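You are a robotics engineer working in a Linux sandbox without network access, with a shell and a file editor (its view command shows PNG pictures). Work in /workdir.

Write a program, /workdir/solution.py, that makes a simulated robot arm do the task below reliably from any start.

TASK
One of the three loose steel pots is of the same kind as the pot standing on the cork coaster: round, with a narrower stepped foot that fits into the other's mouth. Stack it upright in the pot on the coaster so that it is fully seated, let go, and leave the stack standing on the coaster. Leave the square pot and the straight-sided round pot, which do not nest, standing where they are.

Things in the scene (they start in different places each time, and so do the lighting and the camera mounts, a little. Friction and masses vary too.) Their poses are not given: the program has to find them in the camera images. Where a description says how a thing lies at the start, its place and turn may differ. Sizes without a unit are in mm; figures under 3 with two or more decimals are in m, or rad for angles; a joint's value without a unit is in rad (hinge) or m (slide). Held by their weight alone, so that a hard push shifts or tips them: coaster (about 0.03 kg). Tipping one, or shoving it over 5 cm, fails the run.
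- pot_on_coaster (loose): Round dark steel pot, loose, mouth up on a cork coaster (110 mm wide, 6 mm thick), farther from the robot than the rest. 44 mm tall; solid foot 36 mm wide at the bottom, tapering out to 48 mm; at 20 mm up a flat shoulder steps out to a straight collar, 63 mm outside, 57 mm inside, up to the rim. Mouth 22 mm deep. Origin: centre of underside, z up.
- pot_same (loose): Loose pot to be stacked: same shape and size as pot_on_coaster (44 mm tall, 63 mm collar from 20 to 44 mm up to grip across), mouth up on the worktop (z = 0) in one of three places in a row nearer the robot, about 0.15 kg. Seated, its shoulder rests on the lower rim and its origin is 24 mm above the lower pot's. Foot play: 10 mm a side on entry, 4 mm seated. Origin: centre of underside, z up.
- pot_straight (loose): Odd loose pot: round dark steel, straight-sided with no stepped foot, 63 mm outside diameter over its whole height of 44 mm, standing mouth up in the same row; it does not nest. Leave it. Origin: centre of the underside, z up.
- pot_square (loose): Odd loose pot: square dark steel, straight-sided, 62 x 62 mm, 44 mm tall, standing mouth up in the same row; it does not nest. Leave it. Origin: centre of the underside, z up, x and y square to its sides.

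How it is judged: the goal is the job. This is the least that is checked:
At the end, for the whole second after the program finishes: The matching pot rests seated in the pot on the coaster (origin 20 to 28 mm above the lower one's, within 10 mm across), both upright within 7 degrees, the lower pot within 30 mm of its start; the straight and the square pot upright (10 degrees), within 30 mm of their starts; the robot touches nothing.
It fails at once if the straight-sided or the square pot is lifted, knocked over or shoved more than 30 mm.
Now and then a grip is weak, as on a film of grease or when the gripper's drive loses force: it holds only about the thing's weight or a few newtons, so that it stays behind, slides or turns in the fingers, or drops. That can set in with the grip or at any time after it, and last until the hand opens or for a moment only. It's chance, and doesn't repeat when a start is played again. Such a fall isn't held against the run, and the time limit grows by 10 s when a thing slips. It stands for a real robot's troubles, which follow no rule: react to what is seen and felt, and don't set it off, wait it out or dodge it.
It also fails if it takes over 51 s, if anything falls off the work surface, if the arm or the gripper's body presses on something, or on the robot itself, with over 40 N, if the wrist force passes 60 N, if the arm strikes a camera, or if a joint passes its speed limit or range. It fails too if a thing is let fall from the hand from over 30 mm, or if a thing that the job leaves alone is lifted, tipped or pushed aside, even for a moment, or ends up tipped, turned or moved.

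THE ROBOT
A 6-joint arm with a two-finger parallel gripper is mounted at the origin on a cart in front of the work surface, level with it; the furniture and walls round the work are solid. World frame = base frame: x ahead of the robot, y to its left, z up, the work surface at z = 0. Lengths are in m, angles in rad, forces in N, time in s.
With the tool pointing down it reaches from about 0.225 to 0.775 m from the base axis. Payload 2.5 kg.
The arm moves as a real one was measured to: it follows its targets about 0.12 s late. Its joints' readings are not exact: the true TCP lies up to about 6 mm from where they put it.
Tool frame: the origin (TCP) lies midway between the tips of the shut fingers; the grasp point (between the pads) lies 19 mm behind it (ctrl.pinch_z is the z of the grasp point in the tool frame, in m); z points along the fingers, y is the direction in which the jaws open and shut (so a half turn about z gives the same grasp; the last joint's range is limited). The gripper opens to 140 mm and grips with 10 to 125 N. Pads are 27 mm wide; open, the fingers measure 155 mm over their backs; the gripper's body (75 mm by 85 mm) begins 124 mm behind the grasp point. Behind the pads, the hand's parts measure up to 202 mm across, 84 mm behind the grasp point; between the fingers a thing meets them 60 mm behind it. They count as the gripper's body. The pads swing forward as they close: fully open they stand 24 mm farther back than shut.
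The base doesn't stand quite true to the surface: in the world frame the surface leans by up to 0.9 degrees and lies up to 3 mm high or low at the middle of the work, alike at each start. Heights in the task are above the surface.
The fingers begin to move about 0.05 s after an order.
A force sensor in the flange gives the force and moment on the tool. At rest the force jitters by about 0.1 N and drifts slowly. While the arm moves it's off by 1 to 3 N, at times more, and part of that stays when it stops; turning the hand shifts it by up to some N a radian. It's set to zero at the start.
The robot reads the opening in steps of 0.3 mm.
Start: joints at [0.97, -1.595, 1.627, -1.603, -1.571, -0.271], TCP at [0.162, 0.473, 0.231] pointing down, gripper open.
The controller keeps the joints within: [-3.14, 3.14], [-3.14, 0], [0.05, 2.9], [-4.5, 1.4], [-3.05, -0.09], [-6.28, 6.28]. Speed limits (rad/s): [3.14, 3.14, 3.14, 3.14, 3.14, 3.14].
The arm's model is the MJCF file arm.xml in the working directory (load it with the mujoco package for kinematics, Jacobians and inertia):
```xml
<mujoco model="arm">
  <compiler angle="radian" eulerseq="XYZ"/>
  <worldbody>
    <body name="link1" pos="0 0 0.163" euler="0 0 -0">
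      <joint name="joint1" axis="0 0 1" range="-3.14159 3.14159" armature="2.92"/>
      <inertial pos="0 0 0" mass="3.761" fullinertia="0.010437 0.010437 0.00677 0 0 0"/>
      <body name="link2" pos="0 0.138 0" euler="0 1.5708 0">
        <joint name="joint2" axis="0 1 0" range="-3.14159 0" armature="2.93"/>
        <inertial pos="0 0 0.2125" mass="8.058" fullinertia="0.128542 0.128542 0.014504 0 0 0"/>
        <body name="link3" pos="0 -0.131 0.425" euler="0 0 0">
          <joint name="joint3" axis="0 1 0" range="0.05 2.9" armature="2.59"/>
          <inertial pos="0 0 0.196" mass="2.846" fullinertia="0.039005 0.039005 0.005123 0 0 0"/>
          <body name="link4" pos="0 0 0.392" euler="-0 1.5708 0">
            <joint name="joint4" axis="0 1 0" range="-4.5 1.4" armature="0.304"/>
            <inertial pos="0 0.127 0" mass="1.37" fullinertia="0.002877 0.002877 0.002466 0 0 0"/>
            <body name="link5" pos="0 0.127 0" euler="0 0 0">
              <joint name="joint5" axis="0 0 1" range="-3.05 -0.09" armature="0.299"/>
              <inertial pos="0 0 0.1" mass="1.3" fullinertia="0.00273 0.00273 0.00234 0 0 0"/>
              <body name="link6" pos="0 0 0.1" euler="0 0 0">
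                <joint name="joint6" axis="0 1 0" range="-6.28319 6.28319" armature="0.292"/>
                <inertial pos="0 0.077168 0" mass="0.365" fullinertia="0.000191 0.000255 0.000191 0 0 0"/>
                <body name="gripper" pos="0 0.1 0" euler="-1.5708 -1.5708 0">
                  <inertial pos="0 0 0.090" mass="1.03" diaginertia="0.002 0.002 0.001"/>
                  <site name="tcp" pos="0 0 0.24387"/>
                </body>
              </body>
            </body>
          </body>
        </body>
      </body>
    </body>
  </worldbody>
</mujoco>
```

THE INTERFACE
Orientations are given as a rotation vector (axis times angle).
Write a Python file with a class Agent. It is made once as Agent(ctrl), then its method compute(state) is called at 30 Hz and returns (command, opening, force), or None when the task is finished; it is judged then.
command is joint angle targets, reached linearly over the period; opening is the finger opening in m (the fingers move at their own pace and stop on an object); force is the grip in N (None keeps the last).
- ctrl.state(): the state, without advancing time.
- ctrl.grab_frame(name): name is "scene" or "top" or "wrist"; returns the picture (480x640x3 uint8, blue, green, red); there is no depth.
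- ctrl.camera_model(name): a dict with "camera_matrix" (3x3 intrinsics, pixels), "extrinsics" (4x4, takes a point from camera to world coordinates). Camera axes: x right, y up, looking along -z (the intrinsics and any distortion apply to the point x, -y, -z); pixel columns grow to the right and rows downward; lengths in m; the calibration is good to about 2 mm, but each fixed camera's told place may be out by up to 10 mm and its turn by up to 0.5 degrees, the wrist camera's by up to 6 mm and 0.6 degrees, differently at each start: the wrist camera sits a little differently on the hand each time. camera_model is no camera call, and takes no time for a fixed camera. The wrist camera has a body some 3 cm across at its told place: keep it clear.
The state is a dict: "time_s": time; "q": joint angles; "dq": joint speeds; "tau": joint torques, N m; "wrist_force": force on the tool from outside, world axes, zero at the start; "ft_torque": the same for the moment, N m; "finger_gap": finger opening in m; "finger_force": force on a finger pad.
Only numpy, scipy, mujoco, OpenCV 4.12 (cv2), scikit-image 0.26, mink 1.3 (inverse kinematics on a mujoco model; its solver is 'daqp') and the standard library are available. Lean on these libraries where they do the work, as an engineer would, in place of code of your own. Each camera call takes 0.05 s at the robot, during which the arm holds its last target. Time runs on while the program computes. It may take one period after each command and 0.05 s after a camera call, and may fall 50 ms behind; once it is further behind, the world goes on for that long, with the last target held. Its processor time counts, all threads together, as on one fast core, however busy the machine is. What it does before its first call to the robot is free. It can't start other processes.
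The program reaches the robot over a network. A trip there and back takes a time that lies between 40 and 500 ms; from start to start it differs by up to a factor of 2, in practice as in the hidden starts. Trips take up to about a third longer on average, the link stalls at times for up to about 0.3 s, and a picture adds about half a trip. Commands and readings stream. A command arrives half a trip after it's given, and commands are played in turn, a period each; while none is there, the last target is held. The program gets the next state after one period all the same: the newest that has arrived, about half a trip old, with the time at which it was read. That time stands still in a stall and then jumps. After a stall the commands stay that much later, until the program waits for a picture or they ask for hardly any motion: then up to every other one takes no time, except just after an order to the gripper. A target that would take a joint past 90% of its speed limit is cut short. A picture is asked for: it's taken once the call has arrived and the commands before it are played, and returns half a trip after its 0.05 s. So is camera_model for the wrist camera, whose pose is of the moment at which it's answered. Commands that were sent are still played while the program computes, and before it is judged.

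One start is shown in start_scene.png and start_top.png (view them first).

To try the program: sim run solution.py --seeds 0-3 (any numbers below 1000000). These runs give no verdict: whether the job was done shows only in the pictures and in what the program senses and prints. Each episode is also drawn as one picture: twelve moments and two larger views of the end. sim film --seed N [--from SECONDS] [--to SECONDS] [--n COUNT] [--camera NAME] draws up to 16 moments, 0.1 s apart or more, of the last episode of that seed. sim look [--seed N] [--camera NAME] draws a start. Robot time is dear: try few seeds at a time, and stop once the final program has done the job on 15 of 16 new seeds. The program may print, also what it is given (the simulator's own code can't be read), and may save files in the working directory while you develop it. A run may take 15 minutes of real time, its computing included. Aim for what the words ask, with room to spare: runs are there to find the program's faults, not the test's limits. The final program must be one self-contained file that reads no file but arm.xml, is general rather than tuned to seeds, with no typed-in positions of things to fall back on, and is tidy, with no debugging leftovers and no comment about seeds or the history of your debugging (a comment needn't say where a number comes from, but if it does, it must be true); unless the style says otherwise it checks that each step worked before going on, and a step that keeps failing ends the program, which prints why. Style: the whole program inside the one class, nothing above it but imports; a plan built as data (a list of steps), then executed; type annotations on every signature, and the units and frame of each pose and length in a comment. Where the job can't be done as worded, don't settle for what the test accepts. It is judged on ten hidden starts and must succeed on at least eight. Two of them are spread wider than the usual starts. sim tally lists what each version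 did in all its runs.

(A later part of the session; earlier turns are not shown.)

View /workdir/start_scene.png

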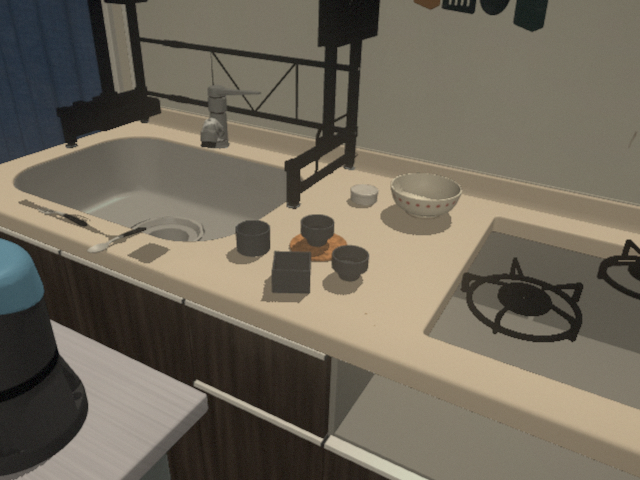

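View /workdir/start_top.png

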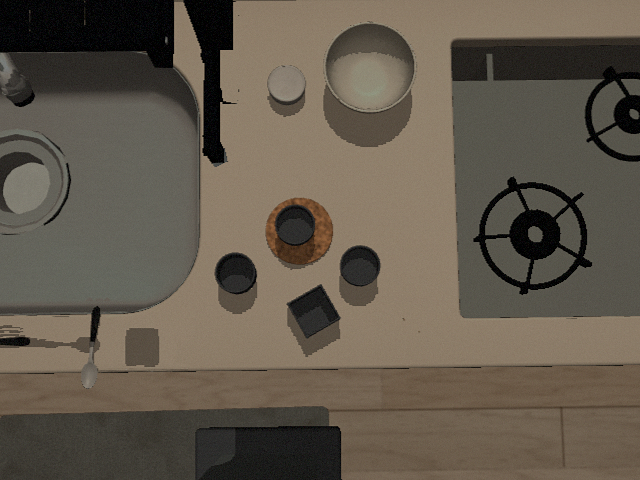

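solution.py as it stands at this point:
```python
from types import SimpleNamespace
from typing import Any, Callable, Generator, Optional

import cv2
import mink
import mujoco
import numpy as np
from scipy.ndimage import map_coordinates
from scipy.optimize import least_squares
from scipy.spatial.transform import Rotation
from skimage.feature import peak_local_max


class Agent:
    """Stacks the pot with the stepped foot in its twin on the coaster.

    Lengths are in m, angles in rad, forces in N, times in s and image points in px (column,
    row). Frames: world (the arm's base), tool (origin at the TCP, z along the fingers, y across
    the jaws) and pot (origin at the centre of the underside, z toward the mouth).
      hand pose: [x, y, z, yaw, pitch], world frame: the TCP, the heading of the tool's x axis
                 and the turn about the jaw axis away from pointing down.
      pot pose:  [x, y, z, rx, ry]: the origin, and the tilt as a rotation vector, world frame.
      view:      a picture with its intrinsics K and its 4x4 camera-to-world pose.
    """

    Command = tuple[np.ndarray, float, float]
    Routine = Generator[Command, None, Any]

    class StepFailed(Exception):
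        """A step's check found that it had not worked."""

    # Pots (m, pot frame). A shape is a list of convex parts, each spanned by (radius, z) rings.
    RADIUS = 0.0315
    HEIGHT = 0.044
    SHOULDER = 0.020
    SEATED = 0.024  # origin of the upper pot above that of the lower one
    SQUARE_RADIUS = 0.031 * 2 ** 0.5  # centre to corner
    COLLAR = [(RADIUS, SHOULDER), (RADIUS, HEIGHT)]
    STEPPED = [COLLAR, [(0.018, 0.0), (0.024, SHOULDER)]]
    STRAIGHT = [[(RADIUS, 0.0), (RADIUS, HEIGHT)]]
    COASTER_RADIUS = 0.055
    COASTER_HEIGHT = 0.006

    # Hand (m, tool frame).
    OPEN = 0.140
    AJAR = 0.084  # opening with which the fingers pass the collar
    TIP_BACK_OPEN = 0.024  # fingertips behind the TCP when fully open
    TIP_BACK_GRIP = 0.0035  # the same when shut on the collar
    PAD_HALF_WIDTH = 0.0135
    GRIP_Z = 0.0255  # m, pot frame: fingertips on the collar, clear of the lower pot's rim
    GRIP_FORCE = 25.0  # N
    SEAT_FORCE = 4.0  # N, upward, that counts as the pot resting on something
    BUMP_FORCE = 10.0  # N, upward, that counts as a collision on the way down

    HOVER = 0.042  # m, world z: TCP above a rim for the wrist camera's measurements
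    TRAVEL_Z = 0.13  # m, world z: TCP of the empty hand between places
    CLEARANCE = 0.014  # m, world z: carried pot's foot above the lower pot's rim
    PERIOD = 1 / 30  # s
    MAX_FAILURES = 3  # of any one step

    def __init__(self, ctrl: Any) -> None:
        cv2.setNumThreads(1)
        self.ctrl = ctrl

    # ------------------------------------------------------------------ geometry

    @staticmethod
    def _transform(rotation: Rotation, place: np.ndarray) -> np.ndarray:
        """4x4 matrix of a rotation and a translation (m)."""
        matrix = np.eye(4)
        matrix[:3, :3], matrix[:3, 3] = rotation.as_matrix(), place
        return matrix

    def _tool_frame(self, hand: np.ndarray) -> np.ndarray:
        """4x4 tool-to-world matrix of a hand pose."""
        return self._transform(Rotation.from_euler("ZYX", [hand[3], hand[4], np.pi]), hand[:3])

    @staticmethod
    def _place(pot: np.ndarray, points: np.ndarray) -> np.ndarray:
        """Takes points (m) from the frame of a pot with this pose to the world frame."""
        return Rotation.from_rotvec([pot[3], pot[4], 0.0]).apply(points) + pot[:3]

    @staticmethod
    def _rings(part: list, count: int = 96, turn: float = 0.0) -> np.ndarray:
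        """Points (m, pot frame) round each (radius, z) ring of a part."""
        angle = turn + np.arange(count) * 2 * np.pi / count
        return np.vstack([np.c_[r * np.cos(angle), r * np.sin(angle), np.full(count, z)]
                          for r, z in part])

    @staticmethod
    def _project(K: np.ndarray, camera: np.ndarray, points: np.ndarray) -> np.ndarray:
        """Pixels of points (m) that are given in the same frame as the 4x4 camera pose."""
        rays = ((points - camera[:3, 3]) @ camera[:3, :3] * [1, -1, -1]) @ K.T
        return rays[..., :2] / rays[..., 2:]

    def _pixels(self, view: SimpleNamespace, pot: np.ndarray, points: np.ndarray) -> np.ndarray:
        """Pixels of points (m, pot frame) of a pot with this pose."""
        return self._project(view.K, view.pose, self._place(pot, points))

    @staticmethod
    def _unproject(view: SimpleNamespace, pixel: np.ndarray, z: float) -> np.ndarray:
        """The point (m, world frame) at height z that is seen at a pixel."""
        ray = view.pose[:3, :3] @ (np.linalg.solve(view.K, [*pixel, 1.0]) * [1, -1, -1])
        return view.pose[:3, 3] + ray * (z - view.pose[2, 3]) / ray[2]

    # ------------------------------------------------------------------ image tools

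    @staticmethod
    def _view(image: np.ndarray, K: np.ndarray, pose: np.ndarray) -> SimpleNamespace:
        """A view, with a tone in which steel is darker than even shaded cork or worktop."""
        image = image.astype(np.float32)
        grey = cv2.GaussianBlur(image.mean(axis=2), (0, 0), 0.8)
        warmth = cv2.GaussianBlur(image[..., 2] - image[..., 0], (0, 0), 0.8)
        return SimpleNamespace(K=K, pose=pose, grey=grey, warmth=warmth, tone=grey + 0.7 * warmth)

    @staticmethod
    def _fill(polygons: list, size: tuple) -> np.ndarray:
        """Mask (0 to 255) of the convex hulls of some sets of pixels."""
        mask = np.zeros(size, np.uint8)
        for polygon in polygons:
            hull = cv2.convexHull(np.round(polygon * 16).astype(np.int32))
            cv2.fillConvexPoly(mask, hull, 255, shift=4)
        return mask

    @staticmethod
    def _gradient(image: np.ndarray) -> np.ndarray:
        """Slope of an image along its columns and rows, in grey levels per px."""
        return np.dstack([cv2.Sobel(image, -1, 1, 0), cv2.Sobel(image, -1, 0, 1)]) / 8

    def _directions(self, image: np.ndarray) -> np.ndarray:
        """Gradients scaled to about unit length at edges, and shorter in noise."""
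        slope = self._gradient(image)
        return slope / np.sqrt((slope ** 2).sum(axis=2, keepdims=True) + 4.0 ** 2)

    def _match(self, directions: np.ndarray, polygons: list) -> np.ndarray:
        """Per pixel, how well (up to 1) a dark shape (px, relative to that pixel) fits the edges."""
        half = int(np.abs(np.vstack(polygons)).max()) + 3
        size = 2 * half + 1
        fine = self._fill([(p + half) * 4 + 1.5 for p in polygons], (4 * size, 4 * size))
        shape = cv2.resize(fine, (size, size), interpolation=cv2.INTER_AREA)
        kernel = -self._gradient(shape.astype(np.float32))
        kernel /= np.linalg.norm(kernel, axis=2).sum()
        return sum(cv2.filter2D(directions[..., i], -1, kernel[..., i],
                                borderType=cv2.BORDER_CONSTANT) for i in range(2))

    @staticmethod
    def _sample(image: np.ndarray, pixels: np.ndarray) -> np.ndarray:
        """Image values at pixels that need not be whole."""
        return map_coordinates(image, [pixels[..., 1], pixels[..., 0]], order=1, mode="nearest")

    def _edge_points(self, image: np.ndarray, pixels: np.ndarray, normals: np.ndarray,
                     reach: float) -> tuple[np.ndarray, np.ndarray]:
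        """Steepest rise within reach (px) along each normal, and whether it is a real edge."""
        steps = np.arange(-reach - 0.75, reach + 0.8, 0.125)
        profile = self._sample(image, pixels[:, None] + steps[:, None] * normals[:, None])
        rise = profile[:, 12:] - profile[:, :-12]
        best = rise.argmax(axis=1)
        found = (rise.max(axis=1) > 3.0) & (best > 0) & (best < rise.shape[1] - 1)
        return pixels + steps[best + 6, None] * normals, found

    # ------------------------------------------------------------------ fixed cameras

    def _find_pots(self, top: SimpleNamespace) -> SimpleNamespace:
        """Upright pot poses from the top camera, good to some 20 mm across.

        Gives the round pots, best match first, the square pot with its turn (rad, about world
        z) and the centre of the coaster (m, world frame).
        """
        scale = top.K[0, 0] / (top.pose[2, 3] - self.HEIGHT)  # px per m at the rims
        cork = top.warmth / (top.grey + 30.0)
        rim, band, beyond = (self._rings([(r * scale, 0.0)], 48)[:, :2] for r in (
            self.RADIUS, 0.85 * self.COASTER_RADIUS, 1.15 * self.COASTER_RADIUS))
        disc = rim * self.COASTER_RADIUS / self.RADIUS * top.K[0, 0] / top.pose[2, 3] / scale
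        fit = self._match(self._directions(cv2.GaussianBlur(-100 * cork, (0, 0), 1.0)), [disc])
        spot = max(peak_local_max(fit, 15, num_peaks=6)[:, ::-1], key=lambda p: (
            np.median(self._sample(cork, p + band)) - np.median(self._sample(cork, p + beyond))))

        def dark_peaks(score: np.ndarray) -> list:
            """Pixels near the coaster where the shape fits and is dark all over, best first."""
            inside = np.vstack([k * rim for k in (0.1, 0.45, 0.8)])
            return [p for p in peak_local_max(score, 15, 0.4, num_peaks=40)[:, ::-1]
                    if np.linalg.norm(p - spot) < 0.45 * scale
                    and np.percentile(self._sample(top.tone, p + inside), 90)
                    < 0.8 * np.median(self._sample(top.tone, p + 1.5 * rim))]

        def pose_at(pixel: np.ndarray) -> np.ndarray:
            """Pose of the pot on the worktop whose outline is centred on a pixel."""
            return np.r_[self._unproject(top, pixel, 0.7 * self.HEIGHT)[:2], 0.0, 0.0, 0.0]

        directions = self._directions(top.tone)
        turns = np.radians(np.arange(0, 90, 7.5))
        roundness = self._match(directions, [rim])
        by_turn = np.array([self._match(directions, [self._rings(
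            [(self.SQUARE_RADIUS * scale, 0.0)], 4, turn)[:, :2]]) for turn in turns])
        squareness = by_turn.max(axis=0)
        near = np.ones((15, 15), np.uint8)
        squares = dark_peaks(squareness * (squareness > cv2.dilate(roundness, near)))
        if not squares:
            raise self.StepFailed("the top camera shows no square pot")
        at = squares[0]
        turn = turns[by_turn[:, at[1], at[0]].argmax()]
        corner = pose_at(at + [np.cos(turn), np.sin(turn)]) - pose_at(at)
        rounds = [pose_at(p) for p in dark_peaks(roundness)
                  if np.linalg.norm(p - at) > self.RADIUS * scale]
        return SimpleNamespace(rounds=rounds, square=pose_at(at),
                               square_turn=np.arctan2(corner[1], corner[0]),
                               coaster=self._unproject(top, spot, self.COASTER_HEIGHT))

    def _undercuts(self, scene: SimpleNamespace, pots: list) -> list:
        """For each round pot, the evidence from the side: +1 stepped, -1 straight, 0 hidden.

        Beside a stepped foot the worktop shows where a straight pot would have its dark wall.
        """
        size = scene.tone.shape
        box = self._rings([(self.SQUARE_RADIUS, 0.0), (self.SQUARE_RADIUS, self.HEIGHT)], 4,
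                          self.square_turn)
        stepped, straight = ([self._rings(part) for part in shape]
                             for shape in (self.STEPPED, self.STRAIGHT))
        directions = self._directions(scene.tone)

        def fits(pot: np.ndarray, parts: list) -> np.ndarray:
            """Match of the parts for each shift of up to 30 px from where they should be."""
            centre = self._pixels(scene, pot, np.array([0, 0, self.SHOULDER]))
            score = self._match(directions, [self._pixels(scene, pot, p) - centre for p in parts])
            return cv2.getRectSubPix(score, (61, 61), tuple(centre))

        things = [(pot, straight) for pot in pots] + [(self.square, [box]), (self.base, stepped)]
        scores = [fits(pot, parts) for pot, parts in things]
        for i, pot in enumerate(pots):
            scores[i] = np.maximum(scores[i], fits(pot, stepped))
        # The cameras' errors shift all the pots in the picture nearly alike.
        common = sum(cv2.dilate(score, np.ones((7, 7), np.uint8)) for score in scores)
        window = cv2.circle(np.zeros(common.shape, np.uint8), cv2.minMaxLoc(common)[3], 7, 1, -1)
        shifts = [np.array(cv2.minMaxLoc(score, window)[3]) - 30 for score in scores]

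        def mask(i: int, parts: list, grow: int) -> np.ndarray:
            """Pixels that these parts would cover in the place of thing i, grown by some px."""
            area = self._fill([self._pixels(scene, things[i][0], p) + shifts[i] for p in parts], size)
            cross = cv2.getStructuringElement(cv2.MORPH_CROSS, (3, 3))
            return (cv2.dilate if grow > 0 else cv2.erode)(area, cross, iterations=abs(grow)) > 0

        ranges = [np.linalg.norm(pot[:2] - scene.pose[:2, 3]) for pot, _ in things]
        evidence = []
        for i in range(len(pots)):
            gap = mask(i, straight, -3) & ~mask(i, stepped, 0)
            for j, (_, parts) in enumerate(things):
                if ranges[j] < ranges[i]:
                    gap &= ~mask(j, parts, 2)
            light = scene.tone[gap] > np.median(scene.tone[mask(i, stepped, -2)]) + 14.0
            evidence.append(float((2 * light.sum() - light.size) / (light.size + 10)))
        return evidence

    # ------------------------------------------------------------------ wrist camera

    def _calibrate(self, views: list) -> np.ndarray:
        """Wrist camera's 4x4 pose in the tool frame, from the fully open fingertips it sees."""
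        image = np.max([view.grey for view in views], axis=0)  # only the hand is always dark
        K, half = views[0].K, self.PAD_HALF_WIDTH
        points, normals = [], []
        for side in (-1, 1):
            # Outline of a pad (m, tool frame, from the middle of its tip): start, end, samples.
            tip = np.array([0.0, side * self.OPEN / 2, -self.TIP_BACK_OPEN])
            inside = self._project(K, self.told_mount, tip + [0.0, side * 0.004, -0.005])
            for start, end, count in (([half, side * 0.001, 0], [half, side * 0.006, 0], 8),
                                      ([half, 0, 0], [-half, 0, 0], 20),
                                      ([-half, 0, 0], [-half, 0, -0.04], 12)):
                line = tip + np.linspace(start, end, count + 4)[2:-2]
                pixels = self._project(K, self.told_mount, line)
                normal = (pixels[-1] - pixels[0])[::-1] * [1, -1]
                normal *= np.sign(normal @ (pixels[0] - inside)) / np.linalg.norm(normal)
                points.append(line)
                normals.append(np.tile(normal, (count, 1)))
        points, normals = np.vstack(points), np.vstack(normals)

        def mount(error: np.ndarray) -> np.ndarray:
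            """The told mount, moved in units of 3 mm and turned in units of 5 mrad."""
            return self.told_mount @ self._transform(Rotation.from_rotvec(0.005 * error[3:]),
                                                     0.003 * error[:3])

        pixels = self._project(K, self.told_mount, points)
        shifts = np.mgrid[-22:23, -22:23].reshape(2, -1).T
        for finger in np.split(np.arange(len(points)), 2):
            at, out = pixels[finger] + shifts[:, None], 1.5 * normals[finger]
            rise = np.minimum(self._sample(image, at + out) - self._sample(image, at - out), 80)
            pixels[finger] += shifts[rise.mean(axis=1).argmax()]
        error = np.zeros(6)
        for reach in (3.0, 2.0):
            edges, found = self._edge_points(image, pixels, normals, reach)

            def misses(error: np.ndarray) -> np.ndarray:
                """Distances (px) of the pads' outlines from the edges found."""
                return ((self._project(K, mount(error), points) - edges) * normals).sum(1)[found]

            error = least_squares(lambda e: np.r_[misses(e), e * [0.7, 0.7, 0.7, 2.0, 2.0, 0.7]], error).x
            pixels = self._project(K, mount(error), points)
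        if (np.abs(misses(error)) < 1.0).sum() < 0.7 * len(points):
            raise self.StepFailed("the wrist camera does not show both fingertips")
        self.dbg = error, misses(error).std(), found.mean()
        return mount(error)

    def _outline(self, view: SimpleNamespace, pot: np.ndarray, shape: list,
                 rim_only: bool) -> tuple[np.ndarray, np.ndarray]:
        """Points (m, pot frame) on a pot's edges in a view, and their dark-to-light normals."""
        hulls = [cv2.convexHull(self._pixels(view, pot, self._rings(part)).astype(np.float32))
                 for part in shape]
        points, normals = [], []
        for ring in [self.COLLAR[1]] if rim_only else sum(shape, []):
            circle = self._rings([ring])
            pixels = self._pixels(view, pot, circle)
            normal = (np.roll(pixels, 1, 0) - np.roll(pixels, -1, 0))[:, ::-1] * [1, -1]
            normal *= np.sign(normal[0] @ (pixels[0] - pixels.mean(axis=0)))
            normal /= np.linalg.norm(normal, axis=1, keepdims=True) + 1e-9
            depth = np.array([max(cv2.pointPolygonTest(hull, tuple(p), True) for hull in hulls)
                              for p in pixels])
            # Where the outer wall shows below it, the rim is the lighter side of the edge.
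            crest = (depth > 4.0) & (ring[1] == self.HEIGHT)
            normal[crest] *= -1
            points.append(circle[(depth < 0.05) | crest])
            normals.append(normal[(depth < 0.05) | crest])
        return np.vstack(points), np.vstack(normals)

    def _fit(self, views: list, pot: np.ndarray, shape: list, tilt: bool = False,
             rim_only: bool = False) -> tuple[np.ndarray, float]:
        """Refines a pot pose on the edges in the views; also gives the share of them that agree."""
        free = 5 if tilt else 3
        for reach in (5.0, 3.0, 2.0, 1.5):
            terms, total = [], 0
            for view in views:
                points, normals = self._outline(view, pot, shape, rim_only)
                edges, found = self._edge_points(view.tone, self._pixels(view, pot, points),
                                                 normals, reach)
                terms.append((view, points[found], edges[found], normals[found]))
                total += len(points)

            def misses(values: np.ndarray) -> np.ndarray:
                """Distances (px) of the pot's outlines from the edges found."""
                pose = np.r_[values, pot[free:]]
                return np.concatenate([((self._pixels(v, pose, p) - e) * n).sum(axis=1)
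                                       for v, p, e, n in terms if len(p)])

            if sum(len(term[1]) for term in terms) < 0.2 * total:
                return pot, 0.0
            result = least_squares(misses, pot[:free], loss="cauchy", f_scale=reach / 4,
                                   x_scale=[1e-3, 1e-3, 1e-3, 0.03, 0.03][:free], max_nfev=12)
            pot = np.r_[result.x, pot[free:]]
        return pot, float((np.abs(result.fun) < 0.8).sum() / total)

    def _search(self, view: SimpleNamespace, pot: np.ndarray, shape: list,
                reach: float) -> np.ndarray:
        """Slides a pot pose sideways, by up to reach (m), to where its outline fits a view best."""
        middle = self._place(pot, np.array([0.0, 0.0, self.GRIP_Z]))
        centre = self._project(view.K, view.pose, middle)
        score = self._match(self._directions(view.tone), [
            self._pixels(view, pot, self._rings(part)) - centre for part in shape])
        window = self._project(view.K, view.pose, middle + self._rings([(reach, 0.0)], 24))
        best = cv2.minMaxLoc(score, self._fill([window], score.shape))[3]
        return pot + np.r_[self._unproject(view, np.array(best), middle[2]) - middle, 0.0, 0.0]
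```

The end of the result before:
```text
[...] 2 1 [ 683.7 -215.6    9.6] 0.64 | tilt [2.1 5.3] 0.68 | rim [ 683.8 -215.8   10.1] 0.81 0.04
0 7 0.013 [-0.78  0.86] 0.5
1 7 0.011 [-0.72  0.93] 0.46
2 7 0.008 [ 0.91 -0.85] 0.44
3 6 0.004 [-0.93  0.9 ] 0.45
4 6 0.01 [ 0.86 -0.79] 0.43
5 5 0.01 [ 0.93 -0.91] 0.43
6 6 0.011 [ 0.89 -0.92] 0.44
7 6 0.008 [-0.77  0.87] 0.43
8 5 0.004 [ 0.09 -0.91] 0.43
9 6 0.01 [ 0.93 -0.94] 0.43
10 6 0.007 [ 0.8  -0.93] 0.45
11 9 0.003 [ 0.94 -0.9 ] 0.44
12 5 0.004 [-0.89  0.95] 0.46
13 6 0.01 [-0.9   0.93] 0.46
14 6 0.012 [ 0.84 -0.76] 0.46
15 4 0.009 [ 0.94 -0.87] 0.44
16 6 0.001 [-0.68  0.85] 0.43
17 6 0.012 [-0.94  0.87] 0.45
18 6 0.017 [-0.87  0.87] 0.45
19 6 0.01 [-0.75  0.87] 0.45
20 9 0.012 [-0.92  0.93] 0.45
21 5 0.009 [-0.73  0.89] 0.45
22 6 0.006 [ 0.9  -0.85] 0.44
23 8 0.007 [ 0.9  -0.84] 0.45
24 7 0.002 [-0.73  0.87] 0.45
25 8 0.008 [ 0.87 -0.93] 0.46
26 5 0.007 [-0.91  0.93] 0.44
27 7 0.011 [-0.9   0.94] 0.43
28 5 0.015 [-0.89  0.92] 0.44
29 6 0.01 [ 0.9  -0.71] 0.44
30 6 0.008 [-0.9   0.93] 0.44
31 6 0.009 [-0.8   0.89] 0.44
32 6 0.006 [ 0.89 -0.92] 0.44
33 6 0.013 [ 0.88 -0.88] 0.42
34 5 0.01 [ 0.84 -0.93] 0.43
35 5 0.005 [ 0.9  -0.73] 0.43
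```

```bash
cd /workdir; cat > dev/ctl.txt <<'E'
        self.ctrl = ctrl
        self.arm = mink.Configuration(mujoco.MjModel.from_xml_path("arm.xml"))
        self.reach = mink.FrameTask("tcp", "site", position_cost=1.0, orientation_cost=1.0)

        # The plan: (name, step). After a failed step the recovery runs, then the stacking anew.
        self.survey = [("find the pots", self._survey)]
        self.stacking = [
            ("measure both pots", self._measure),
            ("grip the collar", self._grip),
            ("lift the pot", self._lift),
            ("carry it over the coaster", self._carry),
            ("seat it", self._seat),
            ("let go", self._release),
            ("check the stack", self._check_stack),
        ]
        self.recovery = [
            ("put the pot back", self._put_back),
            ("free the hand", self._release),
            ("see whether the pot is in place", self._inspect),
            ("find the pot again", self._find_again),
        ]
        self.program = self._execute()

        self.state: dict = {}
        self.hand = self.parked = np.zeros(5)  # hand poses: commanded, and out of the cameras' way
        self.opening = self.OPEN  # m, commanded
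        self.wrist_K = np.eye(3)  # px
        self.mount = self.told_mount = np.eye(4)  # wrist camera to tool frame, m
        self.first_top: Optional[SimpleNamespace] = None  # view before anything was moved
        self.pot = self.base = self.straight = self.square = np.zeros(5)  # pot poses
        self.square_turn = 0.0  # rad about world z, to a corner
        self.home = np.zeros(3)  # m, world frame: the free spot where the matching pot stood
        self.handled = False  # whether the matching pot has been touched yet
        self.held = np.zeros(3)  # m, tool frame: origin of the gripped pot
        self.held_pitch = 0.0  # rad: the hand's pitch at which the gripped pot is upright
        self.stacked = False

    def compute(self, state: dict) -> Optional[Command]:
        """One period's joint targets (rad), opening (m) and grip (N), or None at the end."""
        self.state = state
        return next(self.program, None)

    def _execute(self) -> Routine:
        """Runs the plan until the stack stands or a step keeps failing."""
        self.arm.update(self.state["q"])
        tool = self.arm.get_transform_frame_to_world("tcp", "site").as_matrix()
        self.hand = self.parked = np.r_[tool[:3, 3], np.arctan2(tool[1, 0], tool[0, 0]), 0.0]
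        wrist = self.ctrl.camera_model("wrist")
        self.wrist_K = wrist["camera_matrix"]
        self.mount = self.told_mount = np.linalg.inv(tool) @ wrist["extrinsics"]

        plan, failures = self.survey + self.stacking, []
        while not self.stacked:
            name, step = plan.pop(0)
            try:
                yield from step()
            except self.StepFailed as reason:
                failures.append(name)
                print(f"{self.state['time_s']:.1f} s: step '{name}' failed: {reason}")
                if failures.count(name) == self.MAX_FAILURES:
                    print(f"Giving up: step '{name}' keeps failing.")
                    return
                plan = (self.recovery if self.handled else self.survey) + self.stacking
        print(f"{self.state['time_s']:.1f} s: the pot is seated in the pot on the coaster.")

    # ------------------------------------------------------------------ steps

    def _survey(self) -> Routine:
        """Finds the four pots from above and tells the two loose round ones apart from the side."""
        yield from self._move(self.parked)
        self.first_top, scene = self._look("top"), self._look("scene")
        seen = self._find_pots(self.first_top)
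        rounds = sorted(seen.rounds[:3], key=lambda pot: self._apart(pot, seen.coaster))
        if len(rounds) < 3 or self._apart(rounds[0], seen.coaster) > self.COASTER_RADIUS:
            raise self.StepFailed("the top camera does not show three round pots, one on cork")
        self.base = rounds[0] + self.COASTER_HEIGHT * self.UP
        self.square, self.square_turn = seen.square, seen.square_turn
        evidence = self._undercuts(scene, rounds[1:])
        self.straight, self.pot = (rounds[1 + i] for i in np.argsort(evidence))

    def _measure(self) -> Routine:
        """Calibrates the wrist camera and measures both pots with it from close above."""
        for _ in range(2):
            yaw = self._grip_yaw()
            slanted = yield from self._look_from_above(self.pot, yaw, self.SLANT)
            over_base = yield from self._look_from_above(self.base, yaw)
            over_pot = yield from self._look_from_above(self.pot, yaw)
            self.mount = self._calibrate([slanted, over_base, over_pot])
            for view in (slanted, over_base, over_pot):
                view.pose = view.tool @ self.mount
            views = [over_pot, slanted]
            if self.handled:
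                pot, support = self._locate_fallen(views, self.pot)
                break
            pot, support = self._locate(views, self.pot, self.STEPPED)
            if support > self._locate(views, self.pot, self.STRAIGHT)[1]:
                self.home = pot[:3]
                break
            self.pot, self.straight = self.straight, self.pot
        else:
            raise self.StepFailed("neither round pot shows a stepped foot to the wrist camera")
        if support < self.MIN_SUPPORT:
            raise self.StepFailed("the wrist camera does not show the matching pot clearly")
        if self._apart(pot, self.base) > 2.3 * self.RADIUS:  # else it hides the lower pot
            base, support = self._locate([over_base], self.base, self.STEPPED)
            if support < self.MIN_SUPPORT:
                raise self.StepFailed("the wrist camera does not show the lower pot clearly")
            self.base = base
        if not self.handled:
            top_error = np.r_[pot[:2] - self.pot[:2], 0.0, 0.0, 0.0]  # m, world frame
            self.straight, self.square = self.straight + top_error, self.square + top_error
        self.pot = pot

    def _grip(self) -> Routine:
        """Lowers the fingers beside the collar and shuts them on it."""
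        yaw = self._grip_yaw()
        lean = self._lean(self.pot, yaw)
        pitch = np.clip(lean, -self.MAX_PITCH, self.MAX_PITCH)
        tips = self.GRIP_Z + self.PAD_HALF_WIDTH * abs(np.sin(lean - pitch))  # m, pot frame
        grip = np.r_[self._place(self.pot, np.array([0.0, 0.0, tips])), yaw, pitch]
        forward = np.r_[self._tool_frame(grip)[:3, 2], 0.0, 0.0]
        grip += self.TIP_BACK_GRIP * forward
        self.opening = self.AJAR
        yield from self._move(grip - 0.05 * forward)
        yield from self._fingers(self.AJAR)
        self.handled = True
        if (yield from self._move(grip, self.SLOW, stop_force=self.BUMP_FORCE)):
            raise self.StepFailed("the fingers met something on the way down")
        yield from self._settle()
        yield from self._fingers(0.0)
        self._note_held(self.pot)
        if not self._holding():
            raise self.StepFailed(f"the fingers stopped {self.state['finger_gap']:.3f} m apart")

    def _lift(self) -> Routine:
        """Raises the pot above the other rims and checks that it sits firmly in the fingers."""
        height = max(self.base[2] + self.HEIGHT, self.pot[2] + self.SHOULDER) + self.CLEARANCE
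        yield from self._move(self._hand_for(np.r_[self.pot[:2], height]), self.SLOW, laden=True)
        gripped = self.held
        yield from self._look_at_held()
        if np.linalg.norm(self.held - gripped) > 0.008 or abs(self.held_pitch) > 0.2:
            raise self.StepFailed("the pot has slid or sits askew in the fingers")

    def _carry(self) -> Routine:
        """Brings the pot over the lower pot's mouth and measures it again in the fingers."""
        above = self._hand_for(self.base[:3]) + (self.HEIGHT + self.CLEARANCE) * self.UP
        yield from self._move(above, self.CARRY, laden=True)
        yield from self._look_at_held()

    def _seat(self) -> Routine:
        """Lowers the foot into the mouth until the shoulder rests on the rim."""
        seat = self._hand_for(self.base[:3]) + self.SEATED * self.UP
        yield from self._move(seat + (self.SHOULDER + 0.006) * self.UP, self.SLOW, laden=True)
        yield from self._lower(seat)
        if self.hand[2] - seat[2] > 0.008:
            raise self.StepFailed(f"the pot stopped {self.hand[2] - seat[2]:.3f} m too high")

    def _release(self) -> Routine:
        """Opens the fingers and withdraws upward."""
        yield from self._fingers(max(self.AJAR, self.state["finger_gap"]))
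        if self.state["finger_gap"] < self.AJAR - 0.005:
            raise self.StepFailed("the fingers did not open")
        clear = self.base[2] + self.SEATED + self.HEIGHT + self.HOVER  # m, world z
        yield from self._move(np.r_[self.hand[:2], max(clear, self.hand[2]), self.hand[3:]],
                              self.SLOW)
        yield from self._fingers(self.OPEN)

    def _inspect(self) -> Routine:
        """Looks whether a level rim stands at the seated height over the lower pot."""
        if self._apart(self.hand, self.base) > 2 * self.RADIUS:
            return
        seated = self.base + self.SEATED * self.UP
        views = []
        for offset in (0.0, self.SLANT):
            views.append((yield from self._look_from_above(seated, self.hand[3], offset)))
        pot, support = self._fit(views, seated, self.STEPPED, tilt=True, rim_only=True)
        self.stacked = (support > self.MIN_SUPPORT and self._apart(pot, seated) < 0.008
                        and abs(pot[2] - seated[2]) < 0.005 and np.hypot(*pot[3:]) < 0.08)

    def _check_stack(self) -> Routine:
        """Fails unless the stack stands."""
        yield from self._inspect()
        if not self.stacked:
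            raise self.StepFailed("the wrist camera does not show the pot seated")

    def _put_back(self) -> Routine:
        """Stands a pot that is still in the fingers where it first stood, to grip it afresh."""
        if not self._holding():
            return
        spot = self._hand_for(self.home)
        if self._apart(self.hand, spot) > 0.01:
            above = spot + (self.COASTER_HEIGHT + self.HEIGHT + self.CLEARANCE) * self.UP
            yield from self._move(np.r_[self.hand[:2], above[2:]], self.SLOW, laden=True)
            yield from self._move(above, self.CARRY, laden=True)
        yield from self._lower(spot)

    def _find_again(self) -> Routine:
        """Finds the matching pot from above: near its first place, or where it is newly dark."""
        lost_at = self.hand
        yield from self._move(self.parked)
        yield from self._settle()
        top = self._look("top")
        for pot in self._find_pots(top).rounds:
            pixels = self._pixels(top, pot, self._rings([(self.RADIUS / 2, self.HEIGHT)]))
            now, before = (np.median(self._sample(v.tone, pixels)) for v in (top, self.first_top))
            if now < 0.8 * before or self._apart(pot, self.home) < 1.5 * self.RADIUS:
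                self.pot = pot
                return
        under = min(self.base, self.straight, self.square, key=lambda p: self._apart(p, lost_at))
        if self._apart(under, lost_at) > 3 * self.RADIUS:
            raise self.StepFailed("the top camera does not show the matching pot")
        self.pot = under + self.SEATED * self.UP  # it can only be lying in that pot's mouth

    # ------------------------------------------------------------------ grip

    def _grip_yaw(self) -> float:
        """The hand's yaw (rad, world frame) that keeps the fingers clear of the other pots."""
        yaws = np.radians(np.arange(-210, -29, 5))  # wrist camera turned away from the dish rack
        if np.hypot(*self.pot[3:]) > self.LEVEL:
            return max(yaws, key=lambda yaw: abs(self._lean(self.pot, yaw)))
        fingers = np.array([[x, side * y, 0.0] for side in (-1, 1)  # m, tool frame
                            for x in (-self.PAD_HALF_WIDTH, 0.0, self.PAD_HALF_WIDTH)
                            for y in (self.RADIUS, self.AJAR / 2 + 0.010)])
        rim = self._rings([(self.RADIUS, 0.0)], 24)
        corners = self._rings([(self.SQUARE_RADIUS, 0.0)], 4, self.square_turn)
        others = [(1000 * self._place(pot, outline)[:, :2]).astype(np.float32) for pot, outline  # mm
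                  in ((self.base, rim), (self.straight, rim), (self.square, corners))]

        def merit(yaw: float) -> float:
            """Clearance (mm) up to an ample 25, less a little for turning the wrist far."""
            points = 1000 * (Rotation.from_euler("z", yaw).apply(fingers)[:, :2] + self.pot[:2])
            clearance = min(-cv2.pointPolygonTest(other, tuple(point), True)
                            for other in others for point in points)
            return min(clearance, 25.0) - abs(yaw + np.pi / 2)

        return max(yaws, key=merit)

    def _lean(self, pot: np.ndarray, yaw: float) -> float:
        """A pot's tilt (rad) toward the heading yaw; 0 for a pot that is as good as upright."""
        if np.hypot(*pot[3:]) <= self.LEVEL:
            return 0.0
        return float(pot[3:] @ [-np.sin(yaw), np.cos(yaw)])

    def _holding(self) -> bool:
        """Whether the shut fingers stand as far apart as the collar is wide."""
        return self.opening == 0.0 and abs(self.state["finger_gap"] - 2 * self.RADIUS) < 0.006

    def _note_held(self, pot: np.ndarray) -> None:
        """Records how a pot with this pose lies in the hand."""
        tool = self._tool_frame(self.hand)
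        self.held = (pot[:3] - tool[:3, 3]) @ tool[:3, :3]
        self.held_pitch = self.hand[4] - self._lean(pot, self.hand[3])

    def _hand_for(self, origin: np.ndarray) -> np.ndarray:
        """Hand pose that holds the gripped pot upright with its origin here (m, world frame)."""
        hand = np.r_[origin, self.hand[3], self.held_pitch]
        hand[:3] -= self._tool_frame(hand)[:3, :3] @ self.held
        return hand

    def _look_at_held(self) -> Routine:
        """Measures the gripped pot's rim, which may have slid or turned in the fingers."""
        yield from self._settle()
        view = self._look("wrist")
        jaw_axis = np.array([-np.sin(self.hand[3]), np.cos(self.hand[3])])
        collar = np.array([0.0, 0.0, (self.GRIP_Z + self.HEIGHT) / 2])  # m, pot frame
        pinch = (view.tool @ np.r_[self.held, 1.0])[:3] + collar  # m, world frame
        fits = []
        for slide, turn in ((0, 0), (0.007, 0), (0.014, 0), (0.004, 0.25), (0.004, -0.25)):  # m, rad
            guess = np.r_[0.0, 0.0, slide, turn * jaw_axis]
            guess[:3] = pinch - self._place(guess, collar)
            fits.append(self._fit([view], guess, self.STEPPED, tilt=turn != 0, rim_only=True))
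            if fits[-1][1] > 0.75:
                break
        pot, support = max(fits, key=lambda fit: fit[1])
        if not self._holding() or support < 0.4:
            raise self.StepFailed("the pot is not seen and felt in the fingers")
        self._note_held(pot)

    # ------------------------------------------------------------------ motion

    def _command(self, hand: np.ndarray) -> Command:
        """This period's command for a hand pose close to the last one."""
        self.hand = hand
        self.reach.set_target(mink.SE3.from_matrix(self._tool_frame(hand)))
        for _ in range(3):
            step = mink.solve_ik(self.arm, [self.reach], 1.0, "daqp", damping=1e-6)
            self.arm.integrate_inplace(step, 1.0)
        return self.arm.q.copy(), self.opening, self.GRIP_FORCE

    def _move(self, goal: np.ndarray, speed: float = FAST, laden: bool = False,
              stop_force: float = np.inf) -> Routine:
        """Moves smoothly and straight to a hand pose at a mean speed (m/s).

        Returns True if it was cut short by an upward force of stop_force (N).
        """
        start, way = self.hand, goal - self.hand
        swing = np.arctan2(goal[1], goal[0]) - np.arctan2(start[1], start[0])  # rad, of the base
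        distance = np.linalg.norm(way[:3])
        duration = max(distance / speed, np.sqrt(5.8 * distance / self.ACCELERATION),
                       abs(way[3] - swing) / self.TURN_RATE, 3 * abs(way[4]) / self.TURN_RATE,
                       0.6 * np.sqrt(abs(way[3])))
        free_force = self.state["wrist_force"][2]
        for u in np.linspace(0.0, 1.0, int(duration / self.PERIOD) + 2)[1:]:
            yield self._command(start + way * u ** 3 * (10 - 15 * u + 6 * u ** 2))
            if laden and not self._holding():
                raise self.StepFailed("the pot slipped out of the fingers")
            if self.state["wrist_force"][2] - free_force > stop_force:
                # The target has run ahead of the arm: take it back to where the arm was stopped.
                actual = mink.Configuration(self.arm.model, self.state["q"])
                tcp = actual.get_transform_frame_to_world("tcp", "site").translation()
                yield self._command(np.r_[tcp, self.hand[3:]])
                return True
        return False

    def _lower(self, rest: np.ndarray) -> Routine:
        """Lowers the gripped pot until it is felt to rest, at about this hand pose."""
        margin = 0.005 * self.UP  # m, for the error of the measured heights
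        if not (yield from self._move(rest + margin, self.ENTER, True, self.BUMP_FORCE)):
            yield from self._settle()
            yield from self._move(rest - margin, self.CREEP, True, self.SEAT_FORCE)
        yield from self._settle()

    def _wait(self, done: Callable[[], bool], timeout: float) -> Routine:
        """Holds still until done() is true for three new readings in a row, or timeout (s)."""
        streak, read_at = 0, self.state["time_s"]
        for _ in range(int(timeout / self.PERIOD)):
            yield self._command(self.hand)
            if self.state["time_s"] > read_at:
                streak, read_at = streak + 1 if done() else 0, self.state["time_s"]
            if streak == 3:
                return

    def _settle(self) -> Routine:
        """Waits for the arm to come to rest at its target."""
        yield from self._wait(lambda: np.abs(self.state["q"] - self.arm.q).max() < 6e-4, 1.5)

    def _fingers(self, opening: float) -> Routine:
        """Orders an opening (m) and waits until the fingers reach it or press on the collar."""
        self.opening = opening
        yield from self._wait(lambda: abs(self.state["finger_gap"] - opening) < 0.001 or (
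            self._holding() and self.state["finger_force"] > 0.6 * self.GRIP_FORCE), 1.5)

    # ------------------------------------------------------------------ pictures

    def _look(self, name: str) -> SimpleNamespace:
        """A view from a camera. The wrist's needs the arm at rest, and carries the tool's pose."""
        image = self.ctrl.grab_frame(name)
        if name != "wrist":
            model = self.ctrl.camera_model(name)
            return self._view(image, model["camera_matrix"], model["extrinsics"])
        tool = self._tool_frame(self.hand)
        view = self._view(image, self.wrist_K, tool @ self.mount)
        view.tool = tool
        return view

    def _look_from_above(self, pot: np.ndarray, yaw: float, offset: float = 0.0) -> Routine:
        """Returns a wrist view from over a pot pose, offset (m) along the tool's x axis."""
        yield from self._move(np.r_[pot[0] + offset * np.cos(yaw), pot[1] + offset * np.sin(yaw),
                                    pot[2] + self.HEIGHT + self.HOVER, yaw, 0.0])
        yield from self._settle()
        return self._look("wrist")
E
python - <<'E'
s=open('solution.py').read()
s=s.replace("        self.ctrl = ctrl\n",open('dev/ctl.txt').read())
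s=s.replace("        self.dbg = error, misses(error).std(), found.mean()\n","")
a=s.index("    HOVER = 0.042");b=s.index("    PERIOD =")
s=s[:a]+'''    MAX_PITCH = 0.5  # rad, of the hand when it grips a tilted pot

    # Motion (world frame).
    UP = np.array([0.0, 0.0, 1.0, 0.0, 0.0])  # raises a hand pose or a pot pose by 1 m
    HOVER = 0.042  # m: TCP above a rim for the wrist camera's measurements
    SLANT = 0.05  # m: step aside for a second, slanted view
    CLEARANCE = 0.016  # m: carried pot's foot above the lower pot's rim
    FAST, CARRY, SLOW, ENTER, CREEP = 0.35, 0.18, 0.08, 0.03, 0.005  # m/s
    ACCELERATION = 1.2  # m/s^2
    TURN_RATE = 1.2  # rad/s, mean

    LEVEL = 0.07  # rad: a measured tilt below this counts as upright
    MIN_SUPPORT = 0.55  # share of a fitted outline that must lie on edges in the pictures
'''+s[b:]
s=s.replace("way down\n\n    MAX_PITCH","way down\n    MAX_PITCH").replace("GRIP_Z = 0.0255","GRIP_Z = 0.026")
s=s.replace('''    def _tool_frame(''','''    @staticmethod
    def _apart(a: np.ndarray, b: np.ndarray) -> float:
        """Horizontal distance (m) between two poses or points in the world frame."""
        return float(np.linalg.norm(a[:2] - b[:2]))

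    def _tool_frame(''')
s+='''
    def _locate(self, views: list, guess: np.ndarray, shape: list,
                tilt: bool = False) -> tuple[np.ndarray, float]:
        """Pot pose near a rough one, and the share of its outline that the views bear out."""
        return self._fit(views, self._search(views[0], guess, shape, 0.032), shape, tilt)

    def _locate_fallen(self, views: list, guess: np.ndarray) -> tuple[np.ndarray, float]:
        """As _locate, for a matching pot that may lean on something or lie on its side."""
        middle = np.array([0.0, 0.0, self.GRIP_Z])  # m, pot frame
        fits = []
        for tilt, count in ((0.0, 1), (0.3, 6), (0.65, 10), (1.0, 12)):  # rad, directions
            for rotation in self._rings([(tilt, 0.0)], count)[:, :2]:
                pot = np.r_[0.0, 0.0, 0.0, rotation]
                pot[:3] = guess[:3] + middle - self._place(pot, middle)
                fits.append(self._locate(views, pot, self.STEPPED, tilt=True))
            best = max(fits, key=lambda fit: fit[1])
            if best[1] > 0.8:
                break
        return self._fit(views, best[0], self.STEPPED, tilt=True)
'''
open('solution.py','w').write(s)
E
cat > dev/wrap.txt <<'E'


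_Base = Agent
import pickle, time
np.set_printoptions(precision=1, suppress=True, linewidth=160)
class Agent(_Base):
    def __init__(s, c):
        s.rec={'v':[],'log':[]}; super().__init__(c)
    def compute(s, st):
        r=super().compute(st); s.rec['log'].append((st,s.hand.copy(),s.opening))
        if r is None:
            n=f"dev/r_{int(s.square[0]*1e5)}.pkl"; print(n); pickle.dump(s.rec,open(n,'wb'))
        return r
    def _view(s, im, K, pose):
        s.rec['v'].append((im,K,pose,s.hand.copy(),s.mount,s.held,s.base,s.pot)); return _Base._view(im,K,pose)
    def _fit(s, views, pot, shape, tilt=False, rim_only=False):
        p,u=super()._fit(views,pot,shape,tilt,rim_only)
        if rim_only or not tilt or u>.7: print(f"{s.state['time_s']:.1f} fit n{len(views)} sh{len(shape)} rim{int(rim_only)}",p[:3]*1e3,'d',(p-pot)[:3]*1e3,np.degrees(p[3:]),round(u,2),'gap',round(s.state['finger_gap']*1e3,1),round(s.state['finger_force'],1))
        return p,u
    def _undercuts(s,a,b):
        e=super()._undercuts(a,b);print('ev',np.round(e,2).tolist());return e
    def _lower(s,rest):
        yield from super()._lower(rest);print('rest err',round((s.hand[2]-rest[2])*1e3,1),'held',s.held*1e3,'yaw',round(np.degrees(s.hand[3])))
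E
cat solution.py dev/wrap.txt > debug.py; sim run debug.py --seeds 0-1
```

```text
seed 0: ran (45.58 s, 1.88 s of it while the program computed)
  peaks (forces smoothed over 0.04 s; joint_speed as a share of its limit): {'wrist_N': 19.66, 'joint_speed': 0.6}
  printed:
    ev [-0.93, 0.85]
    6.0 fit n2 sh2 rim0 [498.3 -21.9  -1.4] d [-0.1  0.5 -1.4] [0. 0.] 0.92 gap 139.9 0.0
    6.0 fit n2 sh1 rim0 [498.1 -22.3  -0.8] d [-0.2 -0.5 -0.8] [0. 0.] 0.64 gap 139.9 0.0
    6.0 fit n1 sh2 rim0 [ 596.6 -214.9    8.9] d [ 0.2 -0.7  2.9] [0. 0.] 0.88 gap 139.9 0.0
    9.2 fit n1 sh2 rim1 [498.3 -22.6  69.2] d [ 0.  -0.7  0.3] [0. 0.] 0.52 gap 60.7 25.3
    9.2 fit n1 sh2 rim1 [498.3 -22.5  69. ] d [ 0.  -0.6  7.2] [0. 0.] 0.53 gap 60.7 25.3
    9.2 fit n1 sh2 rim1 [499.2 -18.9  55.6] d [0.9 3.1 0.7] [0. 0.] 0.46 gap 60.7 25.3
    9.2 fit n1 sh2 rim1 [487.  -11.3  75.2] d [-11.2   1.9   9.3] [21.8 16.1] 0.6 gap 60.7 25.3
    9.2 fit n1 sh2 rim1 [495.5 -23.5  58.1] d [-2.8  7.1 -7.8] [-11.8   2.9] 0.51 gap 60.7 25.3
    9.2 s: step 'lift the pot' failed: the pot has slid or sits askew in the fingers
    rest err 7.8 held [-10.6  11.2  16.1] yaw -90
    22.4 fit n2 sh2 rim0 [511.  -37.1  -1.3] d [ 0.   0.2 -1.3] [-0.2 -0.6] 0.93 gap 139.9 0.0
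    22.4 fit n2 sh2 rim0 [511.  -37.1  -1.2] d [-0.  0.  0.] [-0.1 -0.6] 0.93 gap 139.9 0.0
    22.4 fit n1 sh2 rim0 [ 596.7 -214.8    8.7] d [ 0.1 -0.3 -0.1] [0. 0.] 0.88 gap 139.9 0.0
    25.9 fit n1 sh2 rim1 [510.7 -37.9  67.4] d [-0.3 -0.8 -1.4] [0. 0.] 0.54 gap 59.9 29.9
    25.9 fit n1 sh2 rim1 [510.7 -37.8  67.3] d [-0.3 -0.7  5.5] [0. 0.] 0.54 gap 59.9 29.9
    25.9 fit n1 sh2 rim1 [512.  -29.4  45.2] d [ 0.9  7.7 -9.6] [0. 0.] 0.66 gap 59.9 29.9
    25.9 fit n1 sh2 rim1 [499.6 -25.3  73.8] d [-11.5   3.1   7.9] [23.6 16.5] 0.65 gap 59.9 29.9
    25.9 fit n1 sh2 rim1 [511.6 -37.7  60.7] d [ 0.6  8.1 -5.2] [-8.6 -0.6] 0.57 gap 59.9 29.9
    25.9 s: step 'lift the pot' failed: the pot has slid or sits askew in the fingers
    rest err -5.0 held [-7.6 -1.2 46.1] yaw -90
    40.8 fit n2 sh2 rim0 [494.4 -29.2  -1.4] d [ 0.7  0.4 -1.4] [-0.1 -1.1] 0.93 gap 139.9 0.0
    40.8 fit n2 sh2 rim0 [494.4 -29.2  -1.3] d [ 0. -0.  0.] [-0.2 -1.2] 0.93 gap 139.9 0.0
    40.8 fit n1 sh2 rim0 [ 596.7 -214.8    8.8] d [0.1 0.3 0. ] [0. 0.] 0.83 gap 139.9 0.0
    44.1 fit n1 sh2 rim1 [493.9 -29.4  68.6] d [-0.5 -0.2 -0.2] [0. 0.] 0.53 gap 60.7 25.3
    44.1 fit n1 sh2 rim1 [493.9 -29.5  68.6] d [-0.5 -0.3  6.9] [0. 0.] 0.53 gap 60.7 25.3
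    44.1 fit n1 sh2 rim1 [494.8 -26.3  56. ] d [0.4 2.9 1.2] [0. 0.] 0.49 gap 60.7 25.3
    44.1 fit n1 sh2 rim1 [484.5 -15.5  76.4] d [-9.8  5.1 10.6] [27.  14.1] 0.64 gap 60.7 25.3
    44.1 fit n1 sh2 rim1 [495.  -34.7  65.4] d [ 0.6  3.2 -0.5] [-9.2  2.3] 0.45 gap 60.7 25.3
    44.1 s: step 'lift the pot' failed: the pot has slid or sits askew in the fingers
    Giving up: step 'lift the pot' keeps failing.
    dev/r_47633.pkl
seed 1: ran (18.47 s, 0.78 s of it while the program computed)
  peaks (forces smoothed over 0.04 s; joint_speed as a share of its limit): {'wrist_N': 9.45, 'joint_speed': 0.66}
  printed:
    ev [-0.6, 0.93]
    6.6 fit n2 sh2 rim0 [ 459.9 -236.6    1.6] d [-0.7  0.6  1.6] [0. 0.] 0.93 gap 139.9 0.0
    6.6 fit n2 sh1 rim0 [ 459.6 -236.7    2.2] d [-1.9 -0.8  2.2] [0. 0.] 0.67 gap 139.9 0.0
    6.6 fit n1 sh2 rim0 [ 644.2 -134.     8.4] d [-0.9  0.3  2.4] [0. 0.] 0.96 gap 139.9 0.0
    9.7 fit n1 sh2 rim1 [ 459.7 -236.9   68.3] d [-0.2 -0.4 -0. ] [ 0. -0.] 0.69 gap 62.3 25.4
    9.7 fit n1 sh2 rim1 [ 460.2 -233.8   59.9] d [ 0.2  2.7 -1.5] [ 0. -0.] 0.46 gap 62.3 25.4
    9.7 fit n1 sh2 rim1 [ 461.6 -234.8   56.3] d [1.7 1.8 1.9] [ 0. -0.] 0.63 gap 62.3 25.4
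    9.7 fit n1 sh2 rim1 [ 453.6 -223.3   73.2] d [-11.3   6.2   7.8] [23.   4.4] 0.6 gap 62.3 25.4
    9.7 fit n1 sh2 rim1 [ 458.5 -238.5   61.2] d [ 3.5  5.1 -4.3] [-6.9  2.1] 0.51 gap 62.3 25.4
    11.4 fit n1 sh2 rim1 [ 644.2 -134.    68.2] d [-0.   0.  -0.1] [ 0. -0.] 0.73 gap 62.3 25.4
    11.4 fit n1 sh2 rim1 [ 644.8 -130.6   59.7] d [ 0.6  3.4 -1.7] [ 0. -0.] 0.46 gap 62.3 25.4
    11.4 fit n1 sh2 rim1 [ 646.3 -132.1   56.4] d [2.1 1.9 2. ] [ 0. -0.] 0.59 gap 62.3 25.4
    11.4 fit n1 sh2 rim1 [ 644.5 -118.2   74.9] d [-4.7  8.7  9.5] [27.5 -4.2] 0.55 gap 62.3 25.4
    11.4 fit n1 sh2 rim1 [ 642.6 -136.5   62.1] d [ 3.4  4.6 -3.4] [-7.9  2.1] 0.58 gap 62.3 25.4
    rest err -0.4 held [ 0.4 -0.  22.7] yaw -125
    17.0 fit n2 sh2 rim1 [ 643.4 -134.7   33. ] d [-0.8 -0.7  0.6] [-0.9 -0. ] 0.96 gap 139.9 0.0
    17.0 s: the pot is seated in the pot on the coaster.
    dev/r_48750.pkl
seed 0 drawn, picture: /workdir/pics/film_7_0.png
seed 1 drawn, picture: /workdir/pics/film_7_1.png
2 run
```

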